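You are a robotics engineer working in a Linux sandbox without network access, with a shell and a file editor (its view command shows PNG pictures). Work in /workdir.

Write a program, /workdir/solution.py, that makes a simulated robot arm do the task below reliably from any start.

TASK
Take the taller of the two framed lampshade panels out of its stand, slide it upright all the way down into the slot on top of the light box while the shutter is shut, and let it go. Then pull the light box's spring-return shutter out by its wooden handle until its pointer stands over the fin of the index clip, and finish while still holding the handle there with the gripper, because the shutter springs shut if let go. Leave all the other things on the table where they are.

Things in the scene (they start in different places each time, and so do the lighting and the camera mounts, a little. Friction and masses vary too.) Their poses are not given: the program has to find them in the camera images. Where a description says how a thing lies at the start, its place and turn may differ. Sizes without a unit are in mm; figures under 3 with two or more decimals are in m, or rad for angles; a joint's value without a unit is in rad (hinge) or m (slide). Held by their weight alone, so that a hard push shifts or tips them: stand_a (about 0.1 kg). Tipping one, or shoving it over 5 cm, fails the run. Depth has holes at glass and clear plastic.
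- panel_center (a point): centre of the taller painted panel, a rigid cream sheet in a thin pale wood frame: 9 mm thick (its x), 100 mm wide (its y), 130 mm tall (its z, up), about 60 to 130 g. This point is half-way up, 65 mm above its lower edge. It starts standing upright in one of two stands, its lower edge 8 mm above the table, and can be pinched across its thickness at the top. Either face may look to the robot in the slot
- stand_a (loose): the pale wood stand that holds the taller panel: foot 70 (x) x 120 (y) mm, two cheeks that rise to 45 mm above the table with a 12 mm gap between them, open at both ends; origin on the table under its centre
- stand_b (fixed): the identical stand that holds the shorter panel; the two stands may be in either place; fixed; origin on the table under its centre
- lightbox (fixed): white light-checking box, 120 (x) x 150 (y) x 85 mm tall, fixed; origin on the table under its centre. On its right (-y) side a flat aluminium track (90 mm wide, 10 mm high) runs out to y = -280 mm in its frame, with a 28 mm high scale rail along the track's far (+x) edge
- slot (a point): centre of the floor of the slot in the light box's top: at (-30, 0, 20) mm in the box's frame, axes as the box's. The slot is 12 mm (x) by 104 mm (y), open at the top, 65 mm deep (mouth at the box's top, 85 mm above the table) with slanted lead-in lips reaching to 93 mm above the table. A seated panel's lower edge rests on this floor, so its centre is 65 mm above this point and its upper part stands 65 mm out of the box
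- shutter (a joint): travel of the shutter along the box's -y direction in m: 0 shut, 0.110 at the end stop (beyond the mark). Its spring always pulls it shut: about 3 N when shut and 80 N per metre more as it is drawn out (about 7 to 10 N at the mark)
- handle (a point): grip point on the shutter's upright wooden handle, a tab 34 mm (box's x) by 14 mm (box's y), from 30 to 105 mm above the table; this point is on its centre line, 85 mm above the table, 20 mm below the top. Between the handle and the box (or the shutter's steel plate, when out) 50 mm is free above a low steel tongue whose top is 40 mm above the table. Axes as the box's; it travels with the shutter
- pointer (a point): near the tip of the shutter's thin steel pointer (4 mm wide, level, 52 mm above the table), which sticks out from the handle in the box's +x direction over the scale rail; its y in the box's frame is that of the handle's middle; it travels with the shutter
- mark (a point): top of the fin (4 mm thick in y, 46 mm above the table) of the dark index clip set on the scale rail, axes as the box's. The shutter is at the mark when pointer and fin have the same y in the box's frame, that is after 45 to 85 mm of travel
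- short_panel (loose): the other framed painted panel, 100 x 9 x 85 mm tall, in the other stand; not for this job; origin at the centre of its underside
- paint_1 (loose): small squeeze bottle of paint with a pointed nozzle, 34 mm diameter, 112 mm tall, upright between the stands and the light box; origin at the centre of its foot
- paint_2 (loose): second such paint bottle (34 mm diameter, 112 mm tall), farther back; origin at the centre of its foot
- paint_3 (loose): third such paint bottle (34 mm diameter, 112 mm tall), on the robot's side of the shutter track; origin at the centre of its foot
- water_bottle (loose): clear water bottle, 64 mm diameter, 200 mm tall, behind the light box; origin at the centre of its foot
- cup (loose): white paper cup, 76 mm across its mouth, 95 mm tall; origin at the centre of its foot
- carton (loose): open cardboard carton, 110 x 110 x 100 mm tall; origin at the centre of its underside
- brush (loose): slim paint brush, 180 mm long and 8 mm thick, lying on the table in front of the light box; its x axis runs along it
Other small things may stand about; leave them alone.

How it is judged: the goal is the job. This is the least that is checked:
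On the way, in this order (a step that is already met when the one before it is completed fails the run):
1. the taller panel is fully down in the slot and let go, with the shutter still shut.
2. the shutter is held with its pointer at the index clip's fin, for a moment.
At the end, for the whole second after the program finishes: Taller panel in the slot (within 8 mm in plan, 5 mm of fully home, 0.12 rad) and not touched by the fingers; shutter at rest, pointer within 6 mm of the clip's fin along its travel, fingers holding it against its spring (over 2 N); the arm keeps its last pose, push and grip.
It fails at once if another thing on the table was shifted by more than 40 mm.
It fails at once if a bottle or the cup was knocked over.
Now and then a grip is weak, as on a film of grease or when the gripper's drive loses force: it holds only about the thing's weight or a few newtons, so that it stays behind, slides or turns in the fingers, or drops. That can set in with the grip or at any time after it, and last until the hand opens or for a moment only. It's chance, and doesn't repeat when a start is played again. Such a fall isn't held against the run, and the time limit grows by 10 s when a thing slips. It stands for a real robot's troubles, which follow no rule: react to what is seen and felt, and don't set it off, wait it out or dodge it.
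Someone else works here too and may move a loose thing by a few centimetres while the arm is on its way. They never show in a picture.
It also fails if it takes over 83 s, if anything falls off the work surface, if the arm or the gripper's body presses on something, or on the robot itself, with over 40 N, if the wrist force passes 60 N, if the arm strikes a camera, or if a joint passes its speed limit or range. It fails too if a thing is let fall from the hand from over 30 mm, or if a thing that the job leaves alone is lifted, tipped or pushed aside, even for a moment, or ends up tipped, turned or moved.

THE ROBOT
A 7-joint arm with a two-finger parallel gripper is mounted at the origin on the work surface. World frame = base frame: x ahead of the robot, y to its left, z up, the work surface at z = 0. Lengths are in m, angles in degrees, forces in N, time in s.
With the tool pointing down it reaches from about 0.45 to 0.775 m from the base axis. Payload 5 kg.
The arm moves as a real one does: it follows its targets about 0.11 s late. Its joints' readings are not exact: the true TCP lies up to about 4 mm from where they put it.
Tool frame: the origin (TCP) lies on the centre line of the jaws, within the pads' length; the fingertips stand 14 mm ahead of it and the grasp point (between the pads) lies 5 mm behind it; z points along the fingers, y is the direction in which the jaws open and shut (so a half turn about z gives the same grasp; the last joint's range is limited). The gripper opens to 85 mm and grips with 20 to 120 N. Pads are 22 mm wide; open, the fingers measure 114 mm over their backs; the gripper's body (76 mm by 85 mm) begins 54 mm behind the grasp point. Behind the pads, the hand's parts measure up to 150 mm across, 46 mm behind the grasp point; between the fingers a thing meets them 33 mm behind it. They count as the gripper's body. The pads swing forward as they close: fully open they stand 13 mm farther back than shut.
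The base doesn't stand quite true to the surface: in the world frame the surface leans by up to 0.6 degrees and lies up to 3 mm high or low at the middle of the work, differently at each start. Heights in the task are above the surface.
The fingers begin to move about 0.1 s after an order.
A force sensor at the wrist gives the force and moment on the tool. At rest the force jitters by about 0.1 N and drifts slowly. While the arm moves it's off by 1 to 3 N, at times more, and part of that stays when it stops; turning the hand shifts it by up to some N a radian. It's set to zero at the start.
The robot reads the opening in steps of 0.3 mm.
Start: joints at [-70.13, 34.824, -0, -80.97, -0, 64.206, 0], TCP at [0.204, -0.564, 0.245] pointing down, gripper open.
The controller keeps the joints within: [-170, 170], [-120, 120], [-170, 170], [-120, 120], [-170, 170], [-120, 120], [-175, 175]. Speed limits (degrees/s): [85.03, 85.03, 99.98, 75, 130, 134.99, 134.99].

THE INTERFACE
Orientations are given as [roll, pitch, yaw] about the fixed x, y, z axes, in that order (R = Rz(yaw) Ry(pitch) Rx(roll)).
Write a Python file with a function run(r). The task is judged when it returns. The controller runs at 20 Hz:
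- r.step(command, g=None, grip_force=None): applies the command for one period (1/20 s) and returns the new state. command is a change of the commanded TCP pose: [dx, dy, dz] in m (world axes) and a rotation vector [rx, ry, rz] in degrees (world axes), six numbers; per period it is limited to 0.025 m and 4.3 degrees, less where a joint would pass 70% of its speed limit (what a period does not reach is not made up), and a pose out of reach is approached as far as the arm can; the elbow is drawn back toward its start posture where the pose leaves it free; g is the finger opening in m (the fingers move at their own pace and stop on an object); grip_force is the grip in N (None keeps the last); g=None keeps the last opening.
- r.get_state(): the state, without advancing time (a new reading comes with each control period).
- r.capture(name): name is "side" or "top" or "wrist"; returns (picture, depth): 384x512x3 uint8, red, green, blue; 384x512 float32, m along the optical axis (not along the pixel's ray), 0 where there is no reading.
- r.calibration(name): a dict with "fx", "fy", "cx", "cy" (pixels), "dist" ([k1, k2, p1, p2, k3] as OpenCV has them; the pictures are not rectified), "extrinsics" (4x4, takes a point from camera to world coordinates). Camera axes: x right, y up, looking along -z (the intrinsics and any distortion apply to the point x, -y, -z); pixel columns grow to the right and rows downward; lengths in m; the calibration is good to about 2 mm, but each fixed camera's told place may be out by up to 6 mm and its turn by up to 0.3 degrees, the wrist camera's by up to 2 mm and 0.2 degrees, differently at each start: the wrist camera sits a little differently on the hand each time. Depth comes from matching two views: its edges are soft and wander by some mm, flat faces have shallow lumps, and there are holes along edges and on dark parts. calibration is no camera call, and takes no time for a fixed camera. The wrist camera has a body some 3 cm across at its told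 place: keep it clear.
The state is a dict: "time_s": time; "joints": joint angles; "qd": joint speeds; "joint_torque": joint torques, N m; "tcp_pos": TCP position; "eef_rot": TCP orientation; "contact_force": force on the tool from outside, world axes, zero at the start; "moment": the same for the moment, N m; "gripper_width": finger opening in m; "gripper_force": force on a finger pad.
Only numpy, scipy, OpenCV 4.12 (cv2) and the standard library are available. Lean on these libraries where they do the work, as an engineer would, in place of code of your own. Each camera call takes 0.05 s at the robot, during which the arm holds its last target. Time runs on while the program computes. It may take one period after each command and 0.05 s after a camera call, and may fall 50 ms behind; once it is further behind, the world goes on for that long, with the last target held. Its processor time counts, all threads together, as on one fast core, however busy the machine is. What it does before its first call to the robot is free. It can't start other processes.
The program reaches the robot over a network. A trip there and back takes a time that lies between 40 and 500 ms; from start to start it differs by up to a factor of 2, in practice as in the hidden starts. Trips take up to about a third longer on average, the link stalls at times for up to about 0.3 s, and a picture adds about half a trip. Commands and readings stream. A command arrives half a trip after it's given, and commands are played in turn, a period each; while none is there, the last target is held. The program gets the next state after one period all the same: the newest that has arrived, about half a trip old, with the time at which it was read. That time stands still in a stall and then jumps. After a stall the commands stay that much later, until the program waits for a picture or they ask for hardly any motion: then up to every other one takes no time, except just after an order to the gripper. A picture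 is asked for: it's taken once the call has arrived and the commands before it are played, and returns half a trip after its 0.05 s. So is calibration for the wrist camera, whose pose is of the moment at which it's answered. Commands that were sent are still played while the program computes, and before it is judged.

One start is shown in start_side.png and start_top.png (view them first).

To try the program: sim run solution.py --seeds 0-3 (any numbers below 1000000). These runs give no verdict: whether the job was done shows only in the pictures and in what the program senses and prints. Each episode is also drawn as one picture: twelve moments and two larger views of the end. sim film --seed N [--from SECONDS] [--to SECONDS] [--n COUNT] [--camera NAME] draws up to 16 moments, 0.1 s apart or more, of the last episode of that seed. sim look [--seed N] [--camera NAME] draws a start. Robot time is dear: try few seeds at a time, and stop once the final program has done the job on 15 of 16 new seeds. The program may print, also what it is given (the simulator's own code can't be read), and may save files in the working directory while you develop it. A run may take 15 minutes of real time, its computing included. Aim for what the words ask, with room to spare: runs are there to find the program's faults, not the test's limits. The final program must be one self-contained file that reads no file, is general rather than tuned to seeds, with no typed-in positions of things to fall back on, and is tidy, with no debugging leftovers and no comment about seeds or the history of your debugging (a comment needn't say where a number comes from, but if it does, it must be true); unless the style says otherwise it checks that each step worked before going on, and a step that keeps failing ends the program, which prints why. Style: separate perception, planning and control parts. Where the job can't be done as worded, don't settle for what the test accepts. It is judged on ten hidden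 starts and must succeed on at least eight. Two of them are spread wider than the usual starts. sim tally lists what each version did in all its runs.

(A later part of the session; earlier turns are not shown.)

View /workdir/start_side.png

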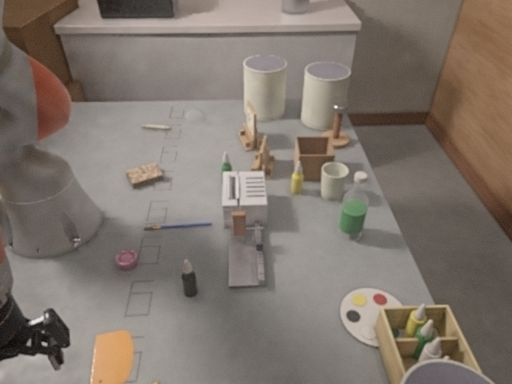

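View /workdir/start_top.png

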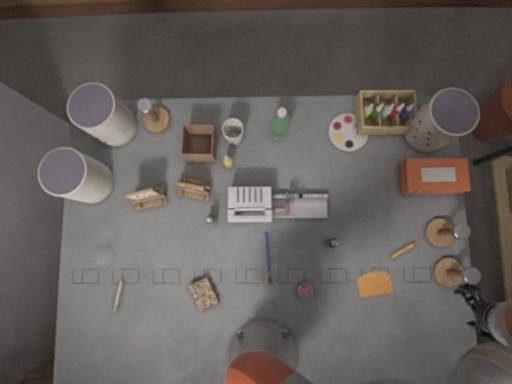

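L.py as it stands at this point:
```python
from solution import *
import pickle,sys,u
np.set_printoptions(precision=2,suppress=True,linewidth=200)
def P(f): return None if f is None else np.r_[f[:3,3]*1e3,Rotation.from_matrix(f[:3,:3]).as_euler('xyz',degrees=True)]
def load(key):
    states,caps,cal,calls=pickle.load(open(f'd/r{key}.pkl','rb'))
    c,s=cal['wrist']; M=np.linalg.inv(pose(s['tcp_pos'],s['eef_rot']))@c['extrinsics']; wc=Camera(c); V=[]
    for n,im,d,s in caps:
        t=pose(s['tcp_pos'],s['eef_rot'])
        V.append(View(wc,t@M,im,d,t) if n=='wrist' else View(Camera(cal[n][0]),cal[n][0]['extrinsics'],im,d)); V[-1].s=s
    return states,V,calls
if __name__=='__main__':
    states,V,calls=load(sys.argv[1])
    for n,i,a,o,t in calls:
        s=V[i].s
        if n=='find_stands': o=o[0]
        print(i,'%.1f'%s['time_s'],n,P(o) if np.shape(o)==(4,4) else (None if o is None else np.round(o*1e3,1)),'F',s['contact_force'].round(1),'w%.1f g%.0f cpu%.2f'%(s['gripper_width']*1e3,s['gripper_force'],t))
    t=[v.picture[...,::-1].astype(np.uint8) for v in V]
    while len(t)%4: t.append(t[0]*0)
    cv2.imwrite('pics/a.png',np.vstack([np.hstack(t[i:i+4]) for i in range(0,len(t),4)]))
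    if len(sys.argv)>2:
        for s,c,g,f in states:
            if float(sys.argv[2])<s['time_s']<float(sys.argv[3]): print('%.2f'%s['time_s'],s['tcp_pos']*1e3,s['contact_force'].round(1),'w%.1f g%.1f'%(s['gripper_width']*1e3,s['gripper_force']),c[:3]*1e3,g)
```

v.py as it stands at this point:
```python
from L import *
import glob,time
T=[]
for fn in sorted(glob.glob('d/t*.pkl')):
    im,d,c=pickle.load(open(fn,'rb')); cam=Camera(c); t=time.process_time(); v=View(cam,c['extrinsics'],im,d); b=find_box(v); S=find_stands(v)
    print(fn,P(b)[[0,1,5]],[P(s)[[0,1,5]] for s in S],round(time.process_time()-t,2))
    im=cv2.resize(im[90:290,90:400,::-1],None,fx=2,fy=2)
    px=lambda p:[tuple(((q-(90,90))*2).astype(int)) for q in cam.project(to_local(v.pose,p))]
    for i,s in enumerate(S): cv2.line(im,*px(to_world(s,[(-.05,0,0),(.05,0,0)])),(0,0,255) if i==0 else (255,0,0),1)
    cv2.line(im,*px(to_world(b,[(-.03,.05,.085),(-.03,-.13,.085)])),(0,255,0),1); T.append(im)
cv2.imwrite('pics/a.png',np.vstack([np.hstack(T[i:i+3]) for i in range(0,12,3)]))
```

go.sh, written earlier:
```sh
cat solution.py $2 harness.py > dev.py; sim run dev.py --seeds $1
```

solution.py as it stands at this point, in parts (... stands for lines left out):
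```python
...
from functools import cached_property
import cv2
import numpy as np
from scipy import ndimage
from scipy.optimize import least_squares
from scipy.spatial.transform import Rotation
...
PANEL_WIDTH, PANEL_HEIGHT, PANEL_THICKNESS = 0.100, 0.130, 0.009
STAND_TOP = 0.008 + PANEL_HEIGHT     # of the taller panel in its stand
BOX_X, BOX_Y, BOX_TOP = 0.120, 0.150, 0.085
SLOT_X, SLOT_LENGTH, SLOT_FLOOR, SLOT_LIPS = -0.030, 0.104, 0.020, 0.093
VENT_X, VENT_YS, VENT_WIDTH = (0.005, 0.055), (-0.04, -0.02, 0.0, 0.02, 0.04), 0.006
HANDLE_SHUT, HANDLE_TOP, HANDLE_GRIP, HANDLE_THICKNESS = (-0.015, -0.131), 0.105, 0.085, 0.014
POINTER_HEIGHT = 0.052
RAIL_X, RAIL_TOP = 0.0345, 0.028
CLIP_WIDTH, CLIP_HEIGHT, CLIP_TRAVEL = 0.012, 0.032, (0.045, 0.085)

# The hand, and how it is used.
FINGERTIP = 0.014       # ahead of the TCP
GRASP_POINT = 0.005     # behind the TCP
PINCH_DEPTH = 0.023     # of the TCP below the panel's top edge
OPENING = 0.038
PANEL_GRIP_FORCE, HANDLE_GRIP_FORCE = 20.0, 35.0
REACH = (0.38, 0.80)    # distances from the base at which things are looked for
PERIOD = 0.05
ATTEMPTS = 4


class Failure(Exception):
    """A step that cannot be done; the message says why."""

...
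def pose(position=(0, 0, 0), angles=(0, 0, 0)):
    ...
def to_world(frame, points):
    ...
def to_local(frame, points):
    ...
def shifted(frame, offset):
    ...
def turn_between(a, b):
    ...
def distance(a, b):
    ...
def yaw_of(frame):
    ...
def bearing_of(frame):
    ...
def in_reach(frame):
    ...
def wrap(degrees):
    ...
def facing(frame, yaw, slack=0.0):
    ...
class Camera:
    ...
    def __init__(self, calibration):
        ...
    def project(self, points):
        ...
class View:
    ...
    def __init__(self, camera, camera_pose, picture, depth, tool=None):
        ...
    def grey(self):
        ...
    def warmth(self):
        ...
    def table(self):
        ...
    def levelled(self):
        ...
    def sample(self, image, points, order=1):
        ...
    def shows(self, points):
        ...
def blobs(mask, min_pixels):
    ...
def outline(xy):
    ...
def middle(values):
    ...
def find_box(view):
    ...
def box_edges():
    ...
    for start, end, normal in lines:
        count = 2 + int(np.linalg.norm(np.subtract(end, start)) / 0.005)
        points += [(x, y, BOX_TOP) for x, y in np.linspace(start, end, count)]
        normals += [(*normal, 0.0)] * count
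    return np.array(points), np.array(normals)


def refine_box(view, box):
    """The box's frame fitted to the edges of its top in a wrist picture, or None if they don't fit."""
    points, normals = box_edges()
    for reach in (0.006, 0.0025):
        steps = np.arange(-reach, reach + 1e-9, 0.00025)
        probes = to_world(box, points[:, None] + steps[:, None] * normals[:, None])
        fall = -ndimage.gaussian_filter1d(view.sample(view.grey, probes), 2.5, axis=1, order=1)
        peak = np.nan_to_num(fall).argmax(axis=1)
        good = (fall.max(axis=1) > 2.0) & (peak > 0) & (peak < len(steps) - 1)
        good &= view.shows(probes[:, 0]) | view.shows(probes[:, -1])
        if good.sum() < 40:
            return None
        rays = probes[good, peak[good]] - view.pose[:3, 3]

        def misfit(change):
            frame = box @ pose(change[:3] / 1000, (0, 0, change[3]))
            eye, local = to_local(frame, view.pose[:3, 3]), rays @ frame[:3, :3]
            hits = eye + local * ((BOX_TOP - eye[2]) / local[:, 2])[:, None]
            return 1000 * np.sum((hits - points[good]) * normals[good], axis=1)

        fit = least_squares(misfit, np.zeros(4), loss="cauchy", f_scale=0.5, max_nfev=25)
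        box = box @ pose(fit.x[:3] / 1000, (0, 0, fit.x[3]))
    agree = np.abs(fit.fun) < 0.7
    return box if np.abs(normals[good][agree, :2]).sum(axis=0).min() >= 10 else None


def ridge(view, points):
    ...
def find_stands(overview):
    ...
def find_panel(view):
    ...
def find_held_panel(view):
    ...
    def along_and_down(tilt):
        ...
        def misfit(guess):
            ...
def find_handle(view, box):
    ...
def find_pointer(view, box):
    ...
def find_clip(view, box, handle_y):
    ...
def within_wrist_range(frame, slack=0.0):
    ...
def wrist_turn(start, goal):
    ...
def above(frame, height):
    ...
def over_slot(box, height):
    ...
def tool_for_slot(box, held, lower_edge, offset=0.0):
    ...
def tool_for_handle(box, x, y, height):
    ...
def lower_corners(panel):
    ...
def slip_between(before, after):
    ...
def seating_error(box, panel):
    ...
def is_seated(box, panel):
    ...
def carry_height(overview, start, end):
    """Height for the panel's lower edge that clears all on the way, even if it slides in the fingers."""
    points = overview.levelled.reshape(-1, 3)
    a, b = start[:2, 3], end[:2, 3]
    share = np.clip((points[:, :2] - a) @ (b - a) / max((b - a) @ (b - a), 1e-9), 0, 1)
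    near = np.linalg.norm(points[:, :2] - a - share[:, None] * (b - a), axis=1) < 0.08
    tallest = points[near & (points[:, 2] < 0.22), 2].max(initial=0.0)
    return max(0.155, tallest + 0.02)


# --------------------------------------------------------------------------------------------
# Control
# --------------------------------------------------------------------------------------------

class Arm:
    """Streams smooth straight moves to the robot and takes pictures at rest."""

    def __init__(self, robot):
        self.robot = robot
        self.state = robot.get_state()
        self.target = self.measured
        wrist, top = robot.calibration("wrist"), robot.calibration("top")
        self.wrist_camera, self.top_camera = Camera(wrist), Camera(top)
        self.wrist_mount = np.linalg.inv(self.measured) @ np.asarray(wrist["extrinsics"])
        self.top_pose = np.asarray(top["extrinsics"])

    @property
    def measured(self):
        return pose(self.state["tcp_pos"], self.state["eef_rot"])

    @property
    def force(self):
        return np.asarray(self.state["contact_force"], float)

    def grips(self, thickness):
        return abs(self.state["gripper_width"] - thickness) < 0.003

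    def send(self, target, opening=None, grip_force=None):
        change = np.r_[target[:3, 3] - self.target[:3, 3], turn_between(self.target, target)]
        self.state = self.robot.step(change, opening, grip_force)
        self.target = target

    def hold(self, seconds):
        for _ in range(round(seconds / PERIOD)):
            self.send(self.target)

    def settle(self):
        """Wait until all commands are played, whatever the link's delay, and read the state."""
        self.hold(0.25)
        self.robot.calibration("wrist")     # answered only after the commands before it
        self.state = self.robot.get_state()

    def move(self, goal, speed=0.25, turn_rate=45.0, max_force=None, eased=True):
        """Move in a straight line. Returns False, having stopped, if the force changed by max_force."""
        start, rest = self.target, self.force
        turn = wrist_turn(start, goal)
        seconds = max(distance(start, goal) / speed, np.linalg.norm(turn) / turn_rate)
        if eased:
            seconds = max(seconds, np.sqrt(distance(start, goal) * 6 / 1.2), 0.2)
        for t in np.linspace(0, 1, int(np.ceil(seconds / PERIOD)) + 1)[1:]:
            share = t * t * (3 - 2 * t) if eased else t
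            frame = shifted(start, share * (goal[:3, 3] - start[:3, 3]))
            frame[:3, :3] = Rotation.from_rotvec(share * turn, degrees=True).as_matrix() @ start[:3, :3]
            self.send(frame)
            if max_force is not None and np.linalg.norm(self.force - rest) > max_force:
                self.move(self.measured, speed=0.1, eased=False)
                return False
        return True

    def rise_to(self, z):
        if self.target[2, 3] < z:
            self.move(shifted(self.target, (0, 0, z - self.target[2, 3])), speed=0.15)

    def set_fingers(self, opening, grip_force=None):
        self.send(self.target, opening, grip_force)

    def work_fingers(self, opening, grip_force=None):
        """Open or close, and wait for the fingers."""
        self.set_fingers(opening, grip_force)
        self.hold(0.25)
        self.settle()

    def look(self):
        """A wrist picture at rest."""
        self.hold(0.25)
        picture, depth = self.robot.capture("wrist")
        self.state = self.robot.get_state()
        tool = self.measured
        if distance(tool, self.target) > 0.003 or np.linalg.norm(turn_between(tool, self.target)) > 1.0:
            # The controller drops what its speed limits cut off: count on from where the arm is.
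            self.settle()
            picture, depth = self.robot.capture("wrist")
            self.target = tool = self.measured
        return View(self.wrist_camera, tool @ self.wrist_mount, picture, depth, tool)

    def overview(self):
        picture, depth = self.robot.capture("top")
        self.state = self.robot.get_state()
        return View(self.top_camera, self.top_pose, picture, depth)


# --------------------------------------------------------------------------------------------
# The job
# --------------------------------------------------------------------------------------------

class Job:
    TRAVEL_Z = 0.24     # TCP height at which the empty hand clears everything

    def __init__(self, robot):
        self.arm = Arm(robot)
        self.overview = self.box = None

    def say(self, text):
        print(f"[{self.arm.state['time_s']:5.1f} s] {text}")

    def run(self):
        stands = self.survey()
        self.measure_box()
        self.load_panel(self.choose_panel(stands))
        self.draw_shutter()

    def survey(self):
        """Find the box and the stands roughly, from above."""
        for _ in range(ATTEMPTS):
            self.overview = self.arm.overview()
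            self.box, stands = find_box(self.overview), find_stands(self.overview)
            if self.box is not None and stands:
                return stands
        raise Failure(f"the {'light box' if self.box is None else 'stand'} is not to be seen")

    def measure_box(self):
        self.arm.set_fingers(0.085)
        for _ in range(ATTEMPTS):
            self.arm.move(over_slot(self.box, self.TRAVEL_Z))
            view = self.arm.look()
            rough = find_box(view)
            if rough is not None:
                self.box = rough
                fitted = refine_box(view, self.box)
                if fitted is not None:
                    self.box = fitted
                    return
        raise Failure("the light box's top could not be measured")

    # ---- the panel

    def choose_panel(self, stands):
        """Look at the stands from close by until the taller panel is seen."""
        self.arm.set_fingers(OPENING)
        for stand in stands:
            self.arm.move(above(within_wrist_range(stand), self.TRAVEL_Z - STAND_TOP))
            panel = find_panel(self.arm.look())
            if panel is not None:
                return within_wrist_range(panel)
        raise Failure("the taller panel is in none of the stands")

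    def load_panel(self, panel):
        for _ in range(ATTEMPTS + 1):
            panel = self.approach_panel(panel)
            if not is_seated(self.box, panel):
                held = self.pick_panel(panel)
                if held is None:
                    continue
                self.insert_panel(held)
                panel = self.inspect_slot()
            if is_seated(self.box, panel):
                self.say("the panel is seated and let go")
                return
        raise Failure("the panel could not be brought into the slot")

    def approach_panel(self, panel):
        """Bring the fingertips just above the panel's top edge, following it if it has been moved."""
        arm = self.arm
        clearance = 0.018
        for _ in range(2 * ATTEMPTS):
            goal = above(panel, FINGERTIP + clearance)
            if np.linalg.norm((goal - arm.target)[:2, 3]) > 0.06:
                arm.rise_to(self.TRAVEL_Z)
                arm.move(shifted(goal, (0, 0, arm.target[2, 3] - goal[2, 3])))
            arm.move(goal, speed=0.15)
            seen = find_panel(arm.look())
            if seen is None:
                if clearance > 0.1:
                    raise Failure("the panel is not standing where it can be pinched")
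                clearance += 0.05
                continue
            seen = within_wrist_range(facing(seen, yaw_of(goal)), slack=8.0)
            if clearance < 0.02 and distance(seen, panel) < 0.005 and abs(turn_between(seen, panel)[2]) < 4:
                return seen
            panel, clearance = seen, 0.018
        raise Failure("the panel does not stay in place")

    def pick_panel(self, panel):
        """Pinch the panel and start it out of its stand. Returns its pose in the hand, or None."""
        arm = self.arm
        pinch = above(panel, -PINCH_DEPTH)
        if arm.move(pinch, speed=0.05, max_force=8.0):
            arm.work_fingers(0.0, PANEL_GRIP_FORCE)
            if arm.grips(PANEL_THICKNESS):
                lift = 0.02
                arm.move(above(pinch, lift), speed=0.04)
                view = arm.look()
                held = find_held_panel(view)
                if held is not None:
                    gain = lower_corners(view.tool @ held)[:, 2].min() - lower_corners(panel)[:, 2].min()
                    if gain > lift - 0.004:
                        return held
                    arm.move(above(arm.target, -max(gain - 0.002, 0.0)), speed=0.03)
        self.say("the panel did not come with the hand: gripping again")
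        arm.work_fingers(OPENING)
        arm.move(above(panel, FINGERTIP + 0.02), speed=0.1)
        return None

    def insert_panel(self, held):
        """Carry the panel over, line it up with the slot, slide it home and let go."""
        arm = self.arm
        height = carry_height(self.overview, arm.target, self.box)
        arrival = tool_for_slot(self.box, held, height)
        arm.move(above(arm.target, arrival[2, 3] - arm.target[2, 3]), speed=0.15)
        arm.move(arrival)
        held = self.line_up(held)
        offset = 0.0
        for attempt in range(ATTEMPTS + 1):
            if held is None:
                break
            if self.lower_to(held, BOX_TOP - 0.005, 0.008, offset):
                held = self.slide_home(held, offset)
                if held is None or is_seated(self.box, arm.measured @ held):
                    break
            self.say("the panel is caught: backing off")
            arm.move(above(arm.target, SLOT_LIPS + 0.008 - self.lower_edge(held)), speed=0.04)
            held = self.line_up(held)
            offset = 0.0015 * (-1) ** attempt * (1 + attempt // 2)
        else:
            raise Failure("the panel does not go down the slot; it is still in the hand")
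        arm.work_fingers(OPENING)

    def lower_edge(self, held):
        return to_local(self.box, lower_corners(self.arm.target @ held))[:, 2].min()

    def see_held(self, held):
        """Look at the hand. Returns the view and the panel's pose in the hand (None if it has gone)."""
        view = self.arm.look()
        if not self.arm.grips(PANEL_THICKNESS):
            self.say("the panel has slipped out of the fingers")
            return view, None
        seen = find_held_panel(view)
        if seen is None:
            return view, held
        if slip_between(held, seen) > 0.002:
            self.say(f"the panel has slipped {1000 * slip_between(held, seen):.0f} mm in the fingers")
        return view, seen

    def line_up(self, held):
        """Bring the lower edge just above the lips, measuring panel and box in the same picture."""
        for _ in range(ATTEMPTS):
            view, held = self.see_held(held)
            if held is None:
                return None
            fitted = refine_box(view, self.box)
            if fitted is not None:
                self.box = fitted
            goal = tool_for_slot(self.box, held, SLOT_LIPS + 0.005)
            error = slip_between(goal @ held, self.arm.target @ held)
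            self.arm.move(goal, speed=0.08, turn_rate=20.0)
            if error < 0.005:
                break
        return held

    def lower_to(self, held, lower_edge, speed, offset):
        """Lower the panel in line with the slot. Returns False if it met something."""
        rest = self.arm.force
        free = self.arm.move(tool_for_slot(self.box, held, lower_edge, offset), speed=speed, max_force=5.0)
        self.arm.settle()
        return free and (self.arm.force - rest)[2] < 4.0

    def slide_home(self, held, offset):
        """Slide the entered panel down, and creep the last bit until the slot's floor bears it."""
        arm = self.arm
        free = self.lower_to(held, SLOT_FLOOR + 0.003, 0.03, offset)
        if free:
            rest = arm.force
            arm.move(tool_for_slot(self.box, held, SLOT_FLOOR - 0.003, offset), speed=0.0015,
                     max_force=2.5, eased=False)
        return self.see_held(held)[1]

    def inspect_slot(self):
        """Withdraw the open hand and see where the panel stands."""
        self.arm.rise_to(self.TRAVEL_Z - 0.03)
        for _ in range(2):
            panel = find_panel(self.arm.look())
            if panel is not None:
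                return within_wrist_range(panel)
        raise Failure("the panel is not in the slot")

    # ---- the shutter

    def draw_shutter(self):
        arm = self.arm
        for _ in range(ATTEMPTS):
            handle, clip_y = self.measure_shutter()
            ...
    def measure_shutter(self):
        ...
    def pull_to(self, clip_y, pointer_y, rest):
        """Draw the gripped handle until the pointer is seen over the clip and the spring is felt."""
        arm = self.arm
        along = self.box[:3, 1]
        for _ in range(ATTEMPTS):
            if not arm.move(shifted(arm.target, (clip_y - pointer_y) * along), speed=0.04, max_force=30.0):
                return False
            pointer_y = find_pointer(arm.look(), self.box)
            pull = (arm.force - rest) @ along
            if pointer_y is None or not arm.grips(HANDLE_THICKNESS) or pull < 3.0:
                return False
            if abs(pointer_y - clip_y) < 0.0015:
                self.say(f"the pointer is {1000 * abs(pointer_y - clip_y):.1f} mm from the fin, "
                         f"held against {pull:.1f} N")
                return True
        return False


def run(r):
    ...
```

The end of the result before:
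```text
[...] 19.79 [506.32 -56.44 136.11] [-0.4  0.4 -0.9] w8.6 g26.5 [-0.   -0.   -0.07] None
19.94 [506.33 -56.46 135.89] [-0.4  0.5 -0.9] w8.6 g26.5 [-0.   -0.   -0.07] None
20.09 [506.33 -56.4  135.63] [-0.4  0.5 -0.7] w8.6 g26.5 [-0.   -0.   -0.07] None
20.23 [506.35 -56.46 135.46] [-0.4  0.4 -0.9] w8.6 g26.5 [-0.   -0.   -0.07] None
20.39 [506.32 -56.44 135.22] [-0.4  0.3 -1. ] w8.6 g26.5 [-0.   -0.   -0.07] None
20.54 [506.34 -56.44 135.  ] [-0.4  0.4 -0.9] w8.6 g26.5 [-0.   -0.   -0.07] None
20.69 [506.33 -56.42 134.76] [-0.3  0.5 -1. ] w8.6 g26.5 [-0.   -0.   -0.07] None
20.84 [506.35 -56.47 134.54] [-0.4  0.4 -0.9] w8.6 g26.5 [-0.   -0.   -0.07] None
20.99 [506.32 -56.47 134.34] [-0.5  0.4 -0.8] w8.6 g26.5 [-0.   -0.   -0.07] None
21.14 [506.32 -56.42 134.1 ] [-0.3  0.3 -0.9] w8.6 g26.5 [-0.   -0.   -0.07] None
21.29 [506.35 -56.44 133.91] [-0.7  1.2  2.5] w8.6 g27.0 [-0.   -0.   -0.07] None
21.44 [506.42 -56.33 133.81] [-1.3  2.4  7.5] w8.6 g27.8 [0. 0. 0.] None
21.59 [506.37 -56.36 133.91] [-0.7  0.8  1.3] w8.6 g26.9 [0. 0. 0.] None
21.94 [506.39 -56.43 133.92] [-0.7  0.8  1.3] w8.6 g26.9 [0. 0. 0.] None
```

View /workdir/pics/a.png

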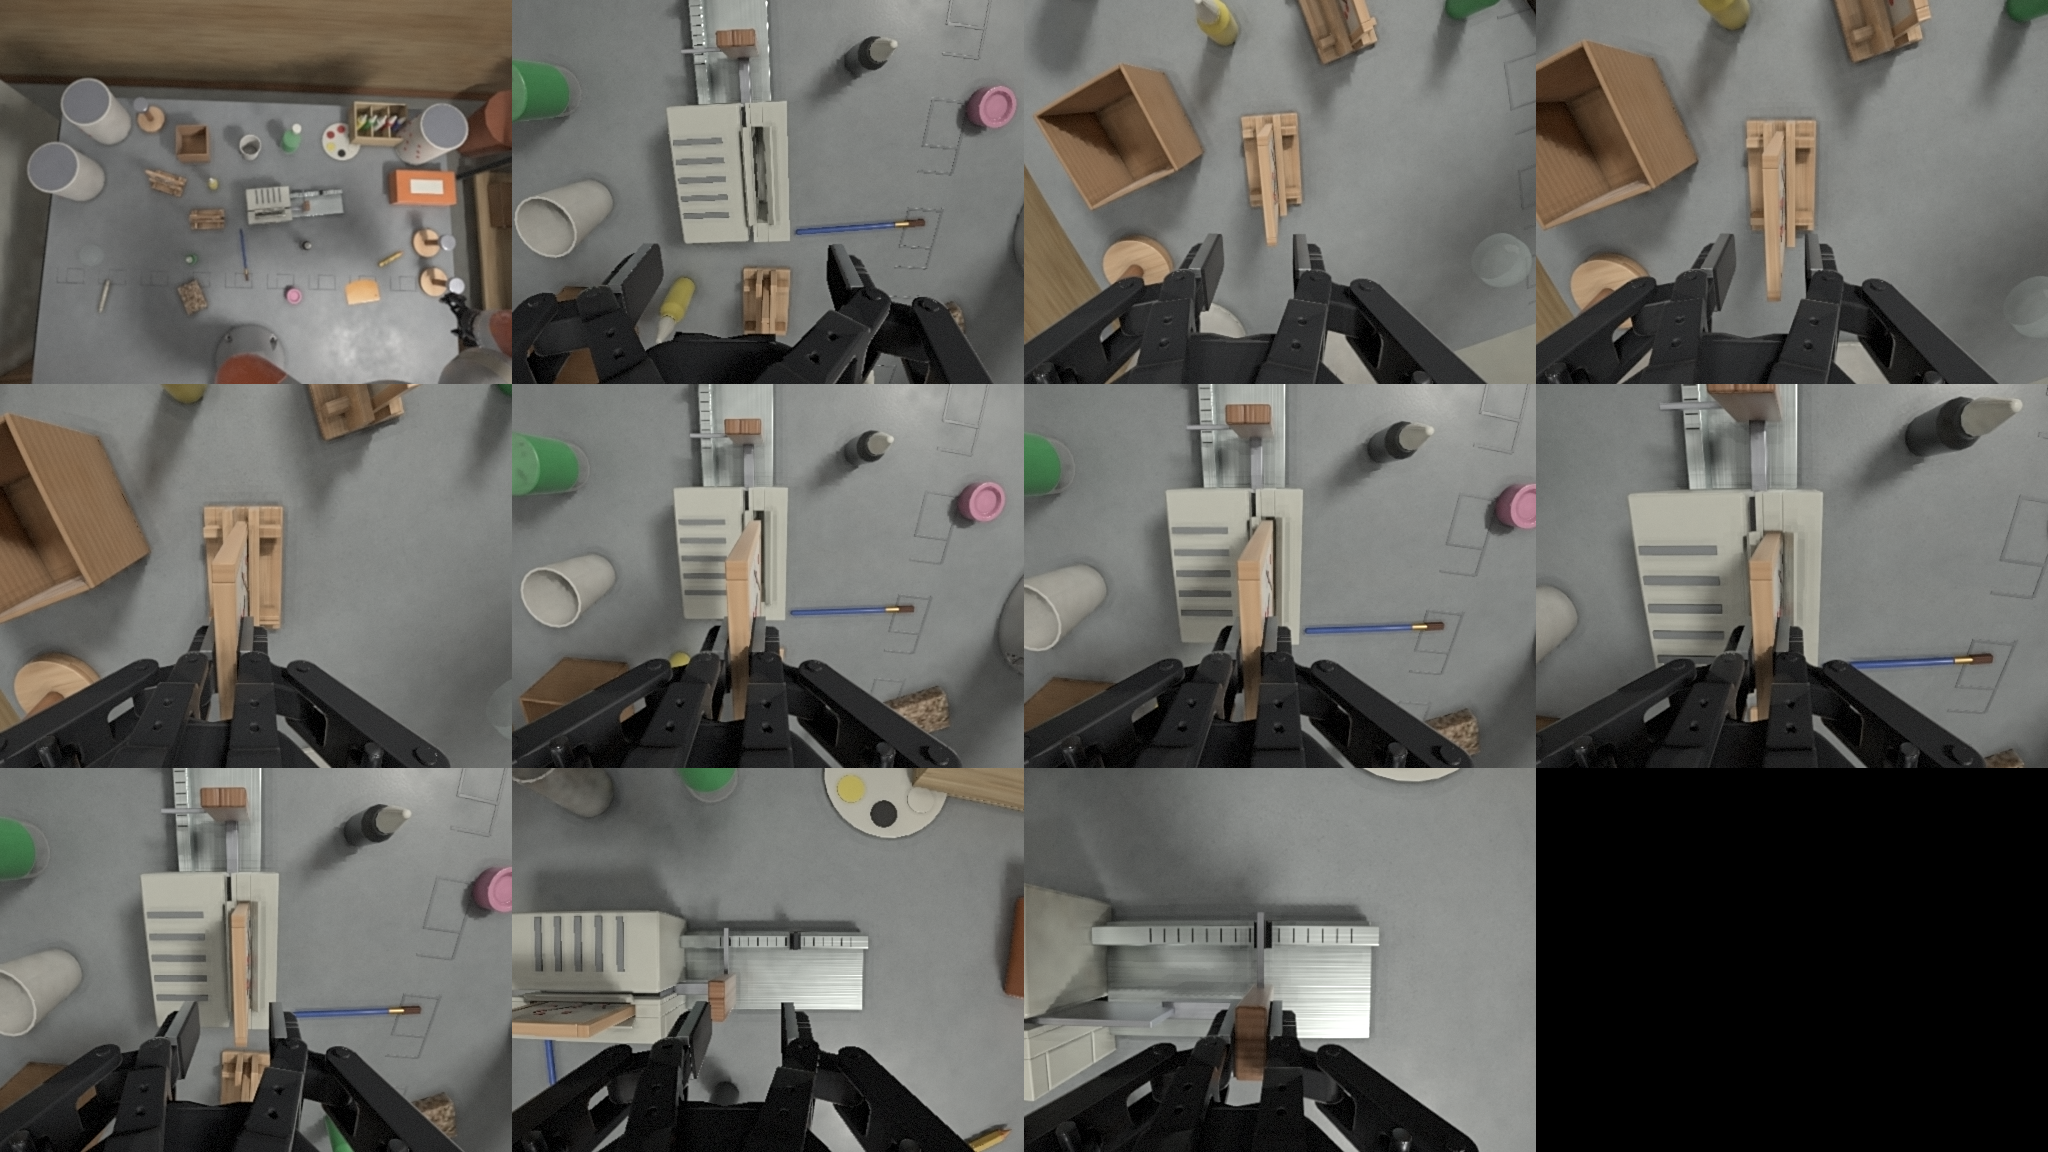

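```bash
cd /workdir; python3 L.py 0.39267 10.8 11.5 | tail -15
cat > v.py <<'E'
from L import *
import glob
for k in sys.argv[1:]:
    st,V,calls=load(k)
    B=[c[3] for c in calls if c[0] in('find_box','refine_box') and c[3] is not None][1:]
    H=[c for c in calls if c[0]=='find_held_panel'][-1]; pan=V[H[1]].tool@H[3]
    S=[c for c in calls if c[0]=='find_panel'][-1]
    g=np.array([(s['time_s'],s['gripper_force'],s['gripper_width']) for s,*_ in st]); low=g[(g[:,1]<15)&(g[:,1]>0)&(g[:,2]<.015)]
    print(k,'floor err per est',[round(seating_error(b,pan)[1]*1e3,1) for b in B],'xy',[(to_local(b,pan[:3,3])[:2]*1e3+(30,0)).round(1) for b in B],'F',V[H[1]].s['contact_force'].round(1),'low',low[:,0].round(1))
E
python3 v.py 0.36875 0.36476 0.36665 0.40228 0.34761 0.39267
cat > inj.py <<'E'
_t=tool_for_slot; _n=[0]
_lt=Job.lower_to
def _lower(self,held,lower_edge,speed,offset):
    _n[0]+=1
    if _n[0]==1: offset+=0.006
    if lower_edge<0.03: lower_edge-=0.012
    o=_lt(self,held,lower_edge,speed,offset); print('lower',_n[0],o,self.arm.force.round(1)); return o
Job.lower_to=_lower
E
sh go.sh 9-10 inj.py
```

```text
9 26.0 find_clip -199.7 F [2.2 0.4 0.3] w37.9 g0 cpu0.02
10 31.0 find_pointer -198.3 F [-5.6  8.3  8.8] w13.5 g38 cpu0.02
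10.85 [587.13 214.52 264.4 ] [-1.4  2.1 -1.3] w8.6 g23.5 [ -5.14 -17.34   0.  ] None
10.89 [583.18 201.14 264.44] [-1.1  1.8 -1.3] w8.6 g23.6 [ -5.18 -17.48   0.  ] None
10.95 [577.47 181.81 264.42] [-1.7  1.9 -1.4] w8.9 g10.1 [ -5.18 -17.48   0.  ] None
11.00 [572.47 164.79 264.44] [-0.4  1.6 -0.7] w8.9 g8.4 [ -5.14 -17.34   0.  ] None
11.02 [570.76 159.05 264.44] [ 0.   1.5 -1.6] w8.9 g8.1 [ -5.06 -17.07   0.  ] None
11.02 [570.76 159.05 264.44] [ 0.   1.5 -1.6] w8.9 g8.1 [ -4.94 -16.66   0.  ] None
11.02 [570.76 159.05 264.44] [ 0.   1.5 -1.6] w8.9 g8.1 [ -4.78 -16.11   0.  ] None
11.02 [570.76 159.05 264.44] [ 0.   1.5 -1.6] w8.9 g8.1 [ -4.57 -15.43   0.  ] None
11.25 [552.53  97.75 264.53] [-1.1 -1.5 -0.7] w8.6 g26.5 [ -4.33 -14.61   0.  ] None
11.30 [552.07  96.67 264.51] [-0.7  0.2 -0.7] w8.6 g26.5 [ -4.05 -13.65   0.  ] None
11.35 [551.31  94.96 264.37] [ 2.   7.9 -1.2] w8.6 g26.5 [ -3.72 -12.55   0.  ] None
11.40 [548.64  86.12 264.3 ] [ 1.   4.9 -1.1] w8.6 g26.5 [ -3.36 -11.32   0.  ] None
11.45 [544.59  71.97 264.3 ] [ 0.   2.3 -1.2] w8.6 g26.5 [-2.95 -9.96  0.  ] None
0.36875 floor err per est [np.float64(0.6), np.float64(-0.6), np.float64(-1.2), np.float64(0.1)] xy [array([-1.2, -2.6]), array([0.1, 0.3]), array([-0. ,  0.2]), array([-0.,  0.])] F [ 0.2 -0.1 -0.8] low []
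0.36476 floor err per est [np.float64(0.3), np.float64(-0.1), np.float64(0.3), np.float64(-1.7)] xy [array([-1.4, -2.7]), array([ 0.3, -0.4]), array([ 0.1, -0.4]), array([ 0.1, -0.1])] F [-0.2  0.6  0.3] low []
0.36665 floor err per est [np.float64(1.0), np.float64(-1.0), np.float64(-1.5), np.float64(-1.2)] xy [array([-0.7, -2.7]), array([0.1, 0.4]), array([0.3, 0.5]), array([0.2, 0.2])] F [0.6 0.2 0.2] low []
0.40228 floor err per est [np.float64(-1.0), np.float64(0.2), np.float64(-0.5), np.float64(-1.0)] xy [array([-0.7, -2.2]), array([ 0.2, -0.4]), array([ 0.2, -0. ]), array([ 0. , -0.1])] F [ 0.2 -0.1  0.8] low []
0.34761 floor err per est [np.float64(0.7), np.float64(-0.4), np.float64(-0.9), np.float64(-1.1)] xy [array([-0.6, -2.8]), array([ 0.5, -0.2]), array([0.5, 0. ]), array([0.2, 0. ])] F [ 0.1 -0.3 -0.2] low [29.1]
0.39267 floor err per est [np.float64(-0.3), np.float64(0.4), np.float64(0.1), np.float64(-0.9)] xy [array([-0.5, -2.4]), array([ 0.5, -0.1]), array([0.5, 0.2]), array([ 0.3, -0. ])] F [-0.7  0.8  1.3] low [ 8. 11. 11. 11. 11. 11. 11. 22.]
seed 9: stopped at 14.37 s: the program stopped with an error, or used up its computing time (14.37 s, 0.05 s of it while the program computed)
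  peaks (forces smoothed over 0.04 s; joint_speed as a share of its limit): {'wrist_N': 2.61, 'joint_speed': 0.44}
  printed:
    Traceback (most recent call last):
      File "/workdir/dev.py", line 835, in run
        try: _run(_R)
             ~~~~^^^^
      File "/workdir/dev.py", line 801, in run
        job.run()
        ~~~~~~~^^
      File "/workdir/dev.py", line 569, in run
        self.load_panel(self.choose_panel(stands))
        ~~~~~~~~~~~~~~~^^^^^^^^^^^^^^^^^^^^^^^^^^^
      File "/workdir/dev.py", line 614, in load_panel
        self.insert_panel(held)
        ~~~~~~~~~~~~~~~~~^^^^^^
      File "/workdir/dev.py", line 676, in insert_panel
        if self.lower_to(held, BOX_TOP - 0.005, 0.008, offset):
           ~~~~~~~~~~~~~^^^^^^^^^^^^^^^^^^^^^^^^^^^^^^^^^^^^^^
      File "/workdir/dev.py", line 807, in _lower
        _n[0]+=1
    TypeError: can only concatenate str (not "int") to str
    key 0.37510
seed 10: stopped at 13.11 s: the program stopped with an error, or used up its computing time (13.11 s, 0.06 s of it while the program computed)
  peaks (forces smoothed over 0.04 s; joint_speed as a share of its limit): {'wrist_N': 4.47, 'joint_speed': 0.49}
  printed:
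    Traceback (most recent call last):
      File "/workdir/dev.py", line 835, in run
        try: _run(_R)
             ~~~~^^^^
      File "/workdir/dev.py", line 801, in run
        job.run()
        ~~~~~~~^^
      File "/workdir/dev.py", line 569, in run
        self.load_panel(self.choose_panel(stands))
        ~~~~~~~~~~~~~~~^^^^^^^^^^^^^^^^^^^^^^^^^^^
      File "/workdir/dev.py", line 614, in load_panel
        self.insert_panel(held)
        ~~~~~~~~~~~~~~~~~^^^^^^
      File "/workdir/dev.py", line 676, in insert_panel
        if self.lower_to(held, BOX_TOP - 0.005, 0.008, offset):
           ~~~~~~~~~~~~~^^^^^^^^^^^^^^^^^^^^^^^^^^^^^^^^^^^^^^
      File "/workdir/dev.py", line 807, in _lower
        _n[0]+=1
    TypeError: can only concatenate str (not "int") to str
    key 0.40168
seed 9 drawn, picture: /workdir/pics/film_26_9.png
seed 10 drawn, picture: /workdir/pics/film_26_10.png
2 run
```

```bash
cd /workdir; python3 - <<'E'
s=open('solution.py').read()
def rep(a,b):
    global s
    assert s.count(a)==1,(a,s.count(a)); s=s.replace(a,b)
rep('''def refine_box(view, box):
    """The box's frame fitted to the edges of its top in a wrist picture, or None if they don't fit."""
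    points, normals = box_edges()
''','''def refine_box(view, box, height_share=0.0):
    """The box's frame fitted to the edges of its top in a wrist picture, or None if they don't fit.

    The top's apparent size also tells its height; `height_share` is the weight given to that.
    """
    points, normals = box_edges()
    given_height = box[2, 3]
''')
rep('''    return box if np.abs(normals[good][agree, :2]).sum(axis=0).min() >= 10 else None
''','''    if np.abs(normals[good][agree, :2]).sum(axis=0).min() < 10:
        return None
    # Change the height along the line of sight to the slot, which so keeps its place in the picture.
    sight = view.pose[:3, 3] - to_world(box, (SLOT_X, 0, BOX_TOP))
    return shifted(box, sight / sight[2] * (1 - height_share) * (given_height - box[2, 3]))
''')
rep("fitted = refine_box(view, self.box)\n                if","fitted = refine_box(view, rough, height_share=0.5)\n                if")
rep("PANEL_GRIP_FORCE, HANDLE_GRIP_FORCE = 20.0, 35.0","PANEL_GRIP_FORCE = 20.0     # light, so that a panel that runs into something slides in the fingers\nHANDLE_GRIP_FORCE = 35.0\nHARD_GRIP_FORCE = 80.0")
rep('''    def send(self''','''    def grips_firmly(self, thickness, grip_force):
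        return self.grips(thickness) and self.state["gripper_force"] > 0.6 * grip_force

    def send(self''')
rep('''    def move(self, goal, speed=0.25, turn_rate=45.0, max_force=None, eased=True):
        """Move in a straight line. Returns False, having stopped, if the force changed by max_force."""
''','''    def move(self, goal, speed=0.25, turn_rate=45.0, max_force=None, eased=True, carrying=False):
        """Move in a straight line. Returns False, having stopped, if the force changed by max_force.

        When carrying the panel, the fingers answer a sagging grip by squeezing harder.
        """
''')
rep('''            self.send(frame)
''','''            sagging = carrying and not self.grips_firmly(PANEL_THICKNESS, PANEL_GRIP_FORCE)
            self.send(frame, grip_force=HARD_GRIP_FORCE if sagging else None)
''')
rep("np.sqrt(distance(start, goal) * 6 / 1.2)","np.sqrt(6 * distance(start, goal) / ACCELERATION)")
rep("PERIOD = 0.05","ACCELERATION = 1.2\nPERIOD = 0.05")
a=s.index("    def run(self):"); b=s.index("    # ---- the shutter")
s=s[:a]+'''    def run(self):
        self.survey()
        self.measure_box()
        self.load_panel()
        self.draw_shutter()

    def survey(self):
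        """Find the box and the stands roughly, from above."""
        for _ in range(ATTEMPTS):
            self.overview = self.arm.overview()
            self.box, self.stands = find_box(self.overview), find_stands(self.overview)
            if self.box is not None and self.stands:
                return
        raise Failure(f"the {'light box is' if self.box is None else 'stands are'} not to be seen")

    def measure_box(self):
        for attempt in range(ATTEMPTS):
            self.arm.move(over_slot(self.box, self.TRAVEL_Z) @ pose((-0.015 * attempt, 0, 0)))
            view = self.arm.look()
            rough = find_box(view)
            fitted = None if rough is None else refine_box(view, rough, height_share=0.5)
            if fitted is not None:
                self.box = fitted
                return
        raise Failure("the light box's top could not be measured")

    # ---- the panel

    def load_panel(self):
        panel = None
        for _ in range(ATTEMPTS + 1):
            if panel is None:
                panel = self.search_stands()
            panel = self.approach_panel(panel)
            held = self.pick_panel(panel)
            if held is None:
                continue
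            held = self.carry_panel(held)
            if held is not None:
                self.insert_panel(held)
            self.arm.work_fingers(OPENING)
            panel = self.inspect_slot()
            if panel is not None and is_seated(self.box, panel):
                self.say("the panel is seated and let go")
                return
            self.say("the panel is not home in the slot")
        raise Failure("the panel could not be brought into the slot")

    def search_stands(self):
        """Look at the stands from close by until the taller panel is seen."""
        self.arm.set_fingers(OPENING)
        self.arm.rise_to(self.TRAVEL_Z - 0.01)
        for stand in self.stands:
            self.arm.move(above(within_wrist_range(stand), self.TRAVEL_Z - STAND_TOP))
            panel = find_panel(self.arm.look())
            if panel is not None:
                return within_wrist_range(panel)
        raise Failure("the taller panel stands nowhere; lying flat it is too wide for the gripper")

'''+s[s.index("    def approach_panel"):s.index("    def pick_panel")]+'''    def pick_panel(self, panel):
        """Pinch the panel and start it out of its stand. Returns its pose in the hand, or None."""
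        arm = self.arm
        pinch, lift = above(panel, -PINCH_DEPTH), 0.02
        if arm.move(pinch, speed=0.05, max_force=8.0):
            arm.work_fingers(0.0, PANEL_GRIP_FORCE)
            if arm.grips_firmly(PANEL_THICKNESS, PANEL_GRIP_FORCE):
                arm.move(above(pinch, lift), speed=0.04)
                view = arm.look()
                held, gain = find_held_panel(view), lift
                if held is not None:
                    gain = lower_corners(view.tool @ held)[:, 2].min() - lower_corners(panel)[:, 2].min()
                    if gain > lift - 0.003 and arm.grips_firmly(PANEL_THICKNESS, PANEL_GRIP_FORCE):
                        return held
                arm.move(above(arm.target, -max(gain - 0.002, 0.0)), speed=0.02, max_force=5.0)
        self.say("the panel did not come with the hand: gripping again")
        arm.work_fingers(OPENING)
        arm.move(above(panel, FINGERTIP + 0.02), speed=0.1)
        return None

    def carry_panel(self, held):
        """Take the panel to just above the slot. Returns its pose in the hand, or None if it is lost."""
        arm = self.arm
        arrival = tool_for_slot(self.box, held, carry_height(self.overview, arm.target, self.box))
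        arm.move(above(arm.target, arrival[2, 3] - arm.target[2, 3]), speed=0.15, carrying=True)
        arm.move(arrival, carrying=True)
        return self.line_up(held)

    def insert_panel(self, held):
        """Slide the lined-up panel down until it is home or has left the fingers."""
        arm = self.arm
        for offset in (0.0, 0.0015, -0.0015, 0.003, -0.003):    # along the slot, whose ends have no lips
            arm.set_fingers(None, PANEL_GRIP_FORCE)
            arm.move(tool_for_slot(self.box, held, SLOT_LIPS + 0.005, offset), speed=0.02)
            if self.lower_to(held, BOX_TOP - 0.005, 0.008, offset):
                held = self.slide_home(held, offset)
                if held is None or is_seated(self.box, arm.measured @ held):
                    return
            self.say("the panel is caught: backing off")
            lower_edge = to_local(self.box, lower_corners(arm.target @ held))[:, 2].min()
            arm.move(above(arm.target, SLOT_LIPS + 0.010 - lower_edge), speed=0.04)
            held = self.line_up(held)
            if held is None:
                return
        raise Failure("the panel does not go down the slot; it is still in the hand")

    def see_held(self, held):
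        """Look at the hand. Returns the view and the panel's pose in the hand (None if it has gone)."""
        view = self.arm.look()
        if not self.arm.grips(PANEL_THICKNESS):
            self.say("the panel has slipped out of the fingers")
            return view, None
        seen = find_held_panel(view)
        if seen is None:
            return view, held
        if slip_between(held, seen) > 0.002:
            self.say(f"the panel has slipped {1000 * slip_between(held, seen):.0f} mm in the fingers")
        return view, seen

    def line_up(self, held):
        """Bring the lower edge just above the lips, measuring panel and box in the same picture."""
        for _ in range(ATTEMPTS):
            view, held = self.see_held(held)
            if held is None:
                return None
            fitted = refine_box(view, self.box)
            if fitted is not None:
                self.box = fitted
            goal = tool_for_slot(self.box, held, SLOT_LIPS + 0.005)
            error = np.linalg.norm(lower_corners(goal @ held) - lower_corners(view.tool @ held), axis=1).max()
            self.arm.move(goal, speed=0.08, turn_rate=20.0, carrying=True)
            if error < 0.005:
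                break
        return held

    def lower_to(self, held, lower_edge, speed, offset):
        """Lower the panel in line with the slot. Returns False if it met something."""
        rest = self.arm.force
        free = self.arm.move(tool_for_slot(self.box, held, lower_edge, offset), speed=speed, max_force=5.0)
        self.arm.settle()
        return free and (self.arm.force - rest)[2] < 4.0

    def slide_home(self, held, offset):
        """Slide the entered panel down, and creep the last bit until the slot's floor bears it."""
        if self.lower_to(held, SLOT_FLOOR + 0.003, 0.03, offset):
            self.arm.move(tool_for_slot(self.box, held, SLOT_FLOOR - 0.003, offset), speed=0.0015,
                          max_force=2.5, eased=False)
        return self.see_held(held)[1]

    def inspect_slot(self):
        """Withdraw the open hand and see where the panel stands; None if it is not in view."""
        self.arm.rise_to(self.TRAVEL_Z - 0.03)
        for _ in range(2):
            panel = find_panel(self.arm.look())
            if panel is not None:
                return within_wrist_range(panel)
        return None

'''+s[b:]
rep("self.overview = self.box = None","self.overview = self.box = self.stands = None")
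rep("if pointer_y is None or not arm.grips(HANDLE_THICKNESS) or pull < 3.0:","if pointer_y is None or not arm.grips_firmly(HANDLE_THICKNESS, HANDLE_GRIP_FORCE) or pull < 3.0:")
open('solution.py','w').write(s)
E
sed -i 's/o=f(\*a)/o=f(*a,**k)/; s/def g(\*a)/def g(*a,**k)/' harness.py
sed -i 's/_n\[/_cnt[/g; s/_n=/_cnt=/' inj.py; sed -i 's/if _cnt\[0\]==1: offset+=0.006/if _cnt[0]==1: offset+=0.006; self.arm.move(tool_for_slot(self.box,held,.098,offset))/' inj.py;  sh go.sh 9-10 inj.py
```

```text
seed 9: stopped at 23.74 s: the force at the wrist passed 60 N (23.74 s)
  peaks (forces smoothed over 0.04 s; joint_speed as a share of its limit): {'wrist_N': 60.82, 'joint_speed': 0.44}
  printed:
    lower 1 False [-0.3 -0.4 -1.1]
    [ 16.8 s] the panel is caught: backing off
    [ 17.8 s] the panel has slipped 2 mm in the fingers
    lower 2 True [-0.1 -0.3 -1.2]
    key 0.37510
seed 10: stopped at 22.57 s: the force at the wrist passed 60 N (22.57 s)
  peaks (forces smoothed over 0.04 s; joint_speed as a share of its limit): {'wrist_N': 61.64, 'joint_speed': 0.49}
  printed:
    lower 1 False [ 0.1  0.2 -1. ]
    [ 15.8 s] the panel is caught: backing off
    [ 16.7 s] the panel has slipped 3 mm in the fingers
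    lower 2 True [ 0.   0.2 -0.9]
    key 0.40168
seed 9 drawn, picture: /workdir/pics/film_28_9.png
seed 10 drawn, picture: /workdir/pics/film_28_10.png
2 run
```

```bash
cd /workdir; python3 L.py 0.37510 15.3 16.6 | tail -28;python3 L.py 0.37510 23 24 | tail -16;  python3 L.py 0.40168 14.3 15.6 | tail -22; python3 L.py 0.40168 21.9 24 | tail -14
```

```text
8 18.5 find_held_panel [ -1.19   1.5  -23.19   0.     0.34   0.  ] F [-0.2 -0.4 -1.2] w8.6 g25 cpu0.04
8 18.5 refine_box [ 580.42 -141.67    2.55   -0.53    0.4     6.39] F [-0.2 -0.4 -1.2] w8.6 g25 cpu0.05
15.35 [ 554.12 -149.94  205.11] [-0.3 -0.2 -1.3] w8.6 g25.3 [-0.   -0.01 -0.52] None
15.40 [ 554.12 -149.94  204.7 ] [-0.2 -0.3 -1.2] w8.6 g25.3 [-0.   -0.01 -0.54] None
15.45 [ 554.06 -149.91  204.22] [-0.1 -0.2 -1.4] w8.6 g25.3 [-0.   -0.01 -0.56] None
15.49 [ 554.1  -149.91  203.81] [-0.4 -0.3 -1.2] w8.6 g25.3 [-0.   -0.01 -0.57] None
15.54 [ 554.11 -149.92  203.32] [-0.3 -0.3 -1.1] w8.6 g25.3 [-0.   -0.01 -0.58] None
15.60 [ 554.1  -149.98  202.69] [-0.1 -0.2 -0.9] w8.6 g25.3 [-0.   -0.01 -0.59] None
15.64 [ 554.07 -149.91  202.23] [-0.1 -0.5 -0.9] w8.6 g25.3 [-0.   -0.01 -0.6 ] None
15.69 [ 554.1  -149.98  201.7 ] [-0.2 -0.4 -1. ] w8.6 g25.3 [-0.   -0.01 -0.6 ] None
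15.74 [ 554.1  -149.98  201.12] [-0.  -0.3 -1. ] w8.6 g25.3 [-0.   -0.01 -0.6 ] None
15.79 [ 554.07 -150.    200.53] [-0.1 -0.4 -1. ] w8.6 g25.3 [-0.   -0.01 -0.6 ] None
15.84 [ 554.1  -149.92  199.98] [-0.2 -0.4 -1.1] w8.6 g25.3 [-0.   -0.01 -0.6 ] None
15.89 [ 554.07 -149.99  199.32] [-0.1 -0.4 -1. ] w8.6 g25.3 [-0.   -0.01 -0.59] None
15.95 [ 554.04 -149.98  198.62] [-0.2 -0.3 -1.1] w8.6 g25.3 [-0.   -0.01 -0.58] None
15.99 [ 554.06 -150.02  198.18] [-0.1 -0.2 -1.2] w8.6 g25.3 [-0.   -0.01 -0.57] None
16.05 [ 554.07 -149.97  197.46] [-0.3 -0.4 -0.9] w8.6 g25.3 [-0.   -0.01 -0.56] None
16.09 [ 554.09 -149.99  196.99] [-0.2 -0.2 -1. ] w8.6 g25.3 [-0.   -0.01 -0.54] None
16.14 [ 554.05 -150.03  196.38] [-0.  -0.2 -1.2] w8.6 g25.3 [-0.   -0.01 -0.52] None
16.19 [ 554.04 -149.98  195.77] [-0.3 -0.2 -1.2] w8.6 g25.3 [-0.  -0.  -0.5] None
16.25 [ 554.08 -150.01  195.15] [-0.  -0.2 -1.1] w8.6 g25.3 [-0.   -0.   -0.48] None
16.30 [ 554.07 -150.06  194.61] [-0.3 -0.1 -1.2] w8.6 g25.3 [-0.   -0.   -0.46] None
16.35 [ 554.04 -149.99  194.04] [-0.6  0.4  1.7] w8.6 g25.7 [-0.   -0.   -0.43] None
16.40 [ 554.19 -149.93  193.76] [-1.4  3.4 14.5] w8.6 g27.7 [-0.  -0.  -0.4] None
16.44 [ 554.3  -149.89  193.6 ] [-2.2  5.4 21.8] w8.6 g28.9 [0.07 0.14 2.22] None
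16.50 [ 554.5  -149.87  193.29] [-2.5  7.5 27.5] w8.6 g29.9 [0. 0. 0.] None
16.54 [ 554.61 -149.77  193.02] [-1.1  6.6 25.8] w8.6 g29.5 [0. 0. 0.] None
16.59 [ 554.67 -149.73  192.86] [-0.5  4.5 18.1] w8.6 g28.7 [0. 0. 0.] None
8 18.5 find_held_panel [ -1.19   1.5  -23.19   0.     0.34   0.  ] F [-0.2 -0.4 -1.2] w8.6 g25 cpu0.04
8 18.5 refine_box [ 580.42 -141.67    2.55   -0.53    0.4     6.39] F [-0.2 -0.4 -1.2] w8.6 g25 cpu0.05
23.02 [ 553.2  -145.86  154.17] [-0.1 -0.3 -1.1] w8.6 g25.5 [-0.01 -0.02 -2.16] None
23.07 [ 553.15 -145.87  151.87] [-0.3 -0.6 -0.6] w8.6 g25.5 [-0.01 -0.02 -2.12] None
23.12 [ 553.14 -145.9   149.66] [-0.3 -0.9 -1.1] w8.6 g25.5 [-0.01 -0.02 -2.07] None
23.18 [ 553.14 -145.89  147.42] [-0.9 -0.5 -0.9] w8.6 g25.5 [-0.01 -0.02 -2.01] None
23.23 [ 553.12 -145.89  145.27] [-0.6 -0.2 -1.4] w8.6 g25.5 [-0.01 -0.02 -1.94] None
23.27 [ 553.08 -145.92  143.07] [-0.1 -0.2 -1. ] w8.6 g25.5 [-0.01 -0.02 -1.87] None
23.32 [ 553.08 -146.03  141.  ] [-0.1 -0.2 -1.5] w8.6 g25.5 [-0.01 -0.02 -1.78] None
23.37 [ 553.09 -145.97  139.33] [ 0.1 -0.2 -1.3] w8.6 g25.5 [-0.01 -0.02 -1.69] None
23.42 [ 553.08 -145.99  137.3 ] [-0.3 -0.3 -1.2] w8.6 g25.5 [-0.01 -0.02 -1.58] None
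23.48 [ 553.07 -145.99  135.09] [-0.2 -0.  -1.1] w8.6 g25.5 [-0.01 -0.01 -1.47] None
23.52 [ 553.03 -145.99  133.22] [ 0.2 -0.1 -0.6] w8.6 g25.5 [-0.01 -0.01 -1.36] None
23.57 [ 553.02 -146.07  131.5 ] [-0.3 -0.1 -0.7] w8.6 g25.5 [-0.01 -0.01 -1.23] None
23.62 [ 553.   -146.05  129.82] [ 0.1 -0.1 -1.2] w8.6 g25.5 [-0.01 -0.01 -1.09] None
23.68 [ 553.44 -146.37  128.95] [-5.3  2.8 56.2] w8.6 g33.8 [-0.01 -0.01 -0.95] None
14.51 [469.23 -50.5  202.66] [-0.   0.4 -1. ] w8.6 g23.7 [-0.   0.  -0.6] None
14.56 [469.22 -50.48 202.09] [-0.   0.4 -0.9] w8.6 g23.7 [-0.   0.  -0.6] None
14.61 [469.21 -50.49 201.53] [ 0.1  0.3 -1.2] w8.6 g23.7 [-0.   0.  -0.6] None
14.66 [469.21 -50.5  200.95] [ 0.   0.4 -1. ] w8.6 g23.7 [-0.   0.  -0.6] None
14.71 [469.2  -50.5  200.36] [ 0.   0.4 -1. ] w8.6 g23.7 [-0.    0.   -0.59] None
14.75 [469.2  -50.52 199.85] [-0.   0.5 -0.9] w8.6 g23.7 [-0.    0.   -0.58] None
14.80 [469.18 -50.47 199.27] [-0.   0.4 -1.4] w8.6 g23.7 [-0.    0.   -0.57] None
14.85 [469.19 -50.48 198.67] [ 0.1  0.4 -1.1] w8.6 g23.7 [-0.    0.   -0.56] None
14.90 [469.23 -50.49 198.08] [ 0.3  0.5 -1.2] w8.6 g23.7 [-0.    0.   -0.54] None
14.96 [469.2  -50.49 197.38] [ 0.2  0.4 -0.9] w8.6 g23.7 [-0.    0.   -0.52] None
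15.00 [469.19 -50.48 196.9 ] [ 0.2  0.3 -1.2] w8.6 g23.7 [-0.   0.  -0.5] None
15.06 [469.22 -50.49 196.25] [ 0.2  0.4 -0.8] w8.6 g23.7 [-0.    0.   -0.48] None
15.11 [469.21 -50.47 195.67] [ 0.4  0.3 -1. ] w8.6 g23.7 [-0.    0.   -0.46] None
15.16 [469.15 -50.48 195.08] [ 0.3  0.3 -1.1] w8.6 g23.7 [-0.    0.   -0.43] None
15.20 [469.16 -50.52 194.62] [ 0.1  0.5 -0.9] w8.6 g23.7 [-0.   0.  -0.4] None
15.26 [469.3  -50.44 194.19] [-0.7  4.4 14.8] w8.6 g26.0 [-0.    0.   -0.37] None
15.31 [469.44 -50.36 193.92] [-1.5  7.6 24.9] w8.6 g27.4 [0.09 0.05 2.69] None
15.36 [469.64 -50.26 193.62] [-0.6  7.8 27. ] w8.6 g27.8 [0. 0. 0.] None
15.41 [469.76 -50.23 193.27] [ 0.7  6.8 24.4] w8.6 g27.5 [0. 0. 0.] None
15.44 [469.84 -50.13 193.02] [ 0.1  9.7 30. ] w8.6 g28.3 [0. 0. 0.] None
15.51 [469.89 -50.1  192.73] [ 1.1  6.8 21.4] w8.6 g27.3 [0. 0. 0.] None
15.56 [469.61 -50.29 193.26] [ 0.2  0.2 -1.1] w8.6 g23.7 [0. 0. 0.] None
8 17.4 find_held_panel [ -1.67  -0.5  -23.31   0.     1.22   0.  ] F [ 0.   0.1 -1. ] w8.6 g24 cpu0.05
8 17.4 refine_box [499.73 -47.39   2.94  -0.02   0.22  -7.78] F [ 0.   0.1 -1. ] w8.6 g24 cpu0.05
21.93 [469.67 -45.94 150.63] [-0.  -0.1 -0.9] w8.6 g23.7 [-0.01  0.   -2.12] None
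21.98 [469.63 -45.9  148.4 ] [-0.4 -0.1 -0.8] w8.6 g23.7 [-0.01  0.   -2.07] None
22.03 [469.69 -45.92 146.22] [ 0.2  0.1 -1.1] w8.6 g23.7 [-0.01  0.   -2.01] None
22.07 [469.66 -45.91 144.42] [-0.2 -0.1 -1.1] w8.6 g23.7 [-0.01  0.   -1.94] None
22.13 [469.63 -45.94 141.95] [ 0.4 -0.1 -1. ] w8.6 g23.7 [-0.01  0.   -1.87] None
22.18 [469.62 -45.9  139.88] [ 0.6  0.1 -1. ] w8.6 g23.7 [-0.01  0.   -1.78] None
22.23 [469.55 -45.93 138.18] [ 0.1  0.5 -1.2] w8.6 g23.7 [-0.01  0.   -1.69] None
22.27 [469.61 -45.94 136.25] [ 0.6  0.2 -0.6] w8.6 g23.7 [-0.01  0.   -1.59] None
22.33 [469.6  -45.94 134.1 ] [ 0.1  0.1 -0.4] w8.6 g23.7 [-0.01  0.   -1.47] None
22.38 [469.59 -45.89 132.59] [-0.1  0.3 -0.4] w8.6 g23.7 [-0.01  0.   -1.36] None
22.43 [469.59 -45.9  130.91] [ 0.2  0.3 -1.2] w8.6 g23.7 [-0.    0.   -1.23] None
22.48 [469.6  -45.95 129.11] [-3.  -0.8 55.5] w8.6 g32.1 [-0.    0.   -1.09] None
```

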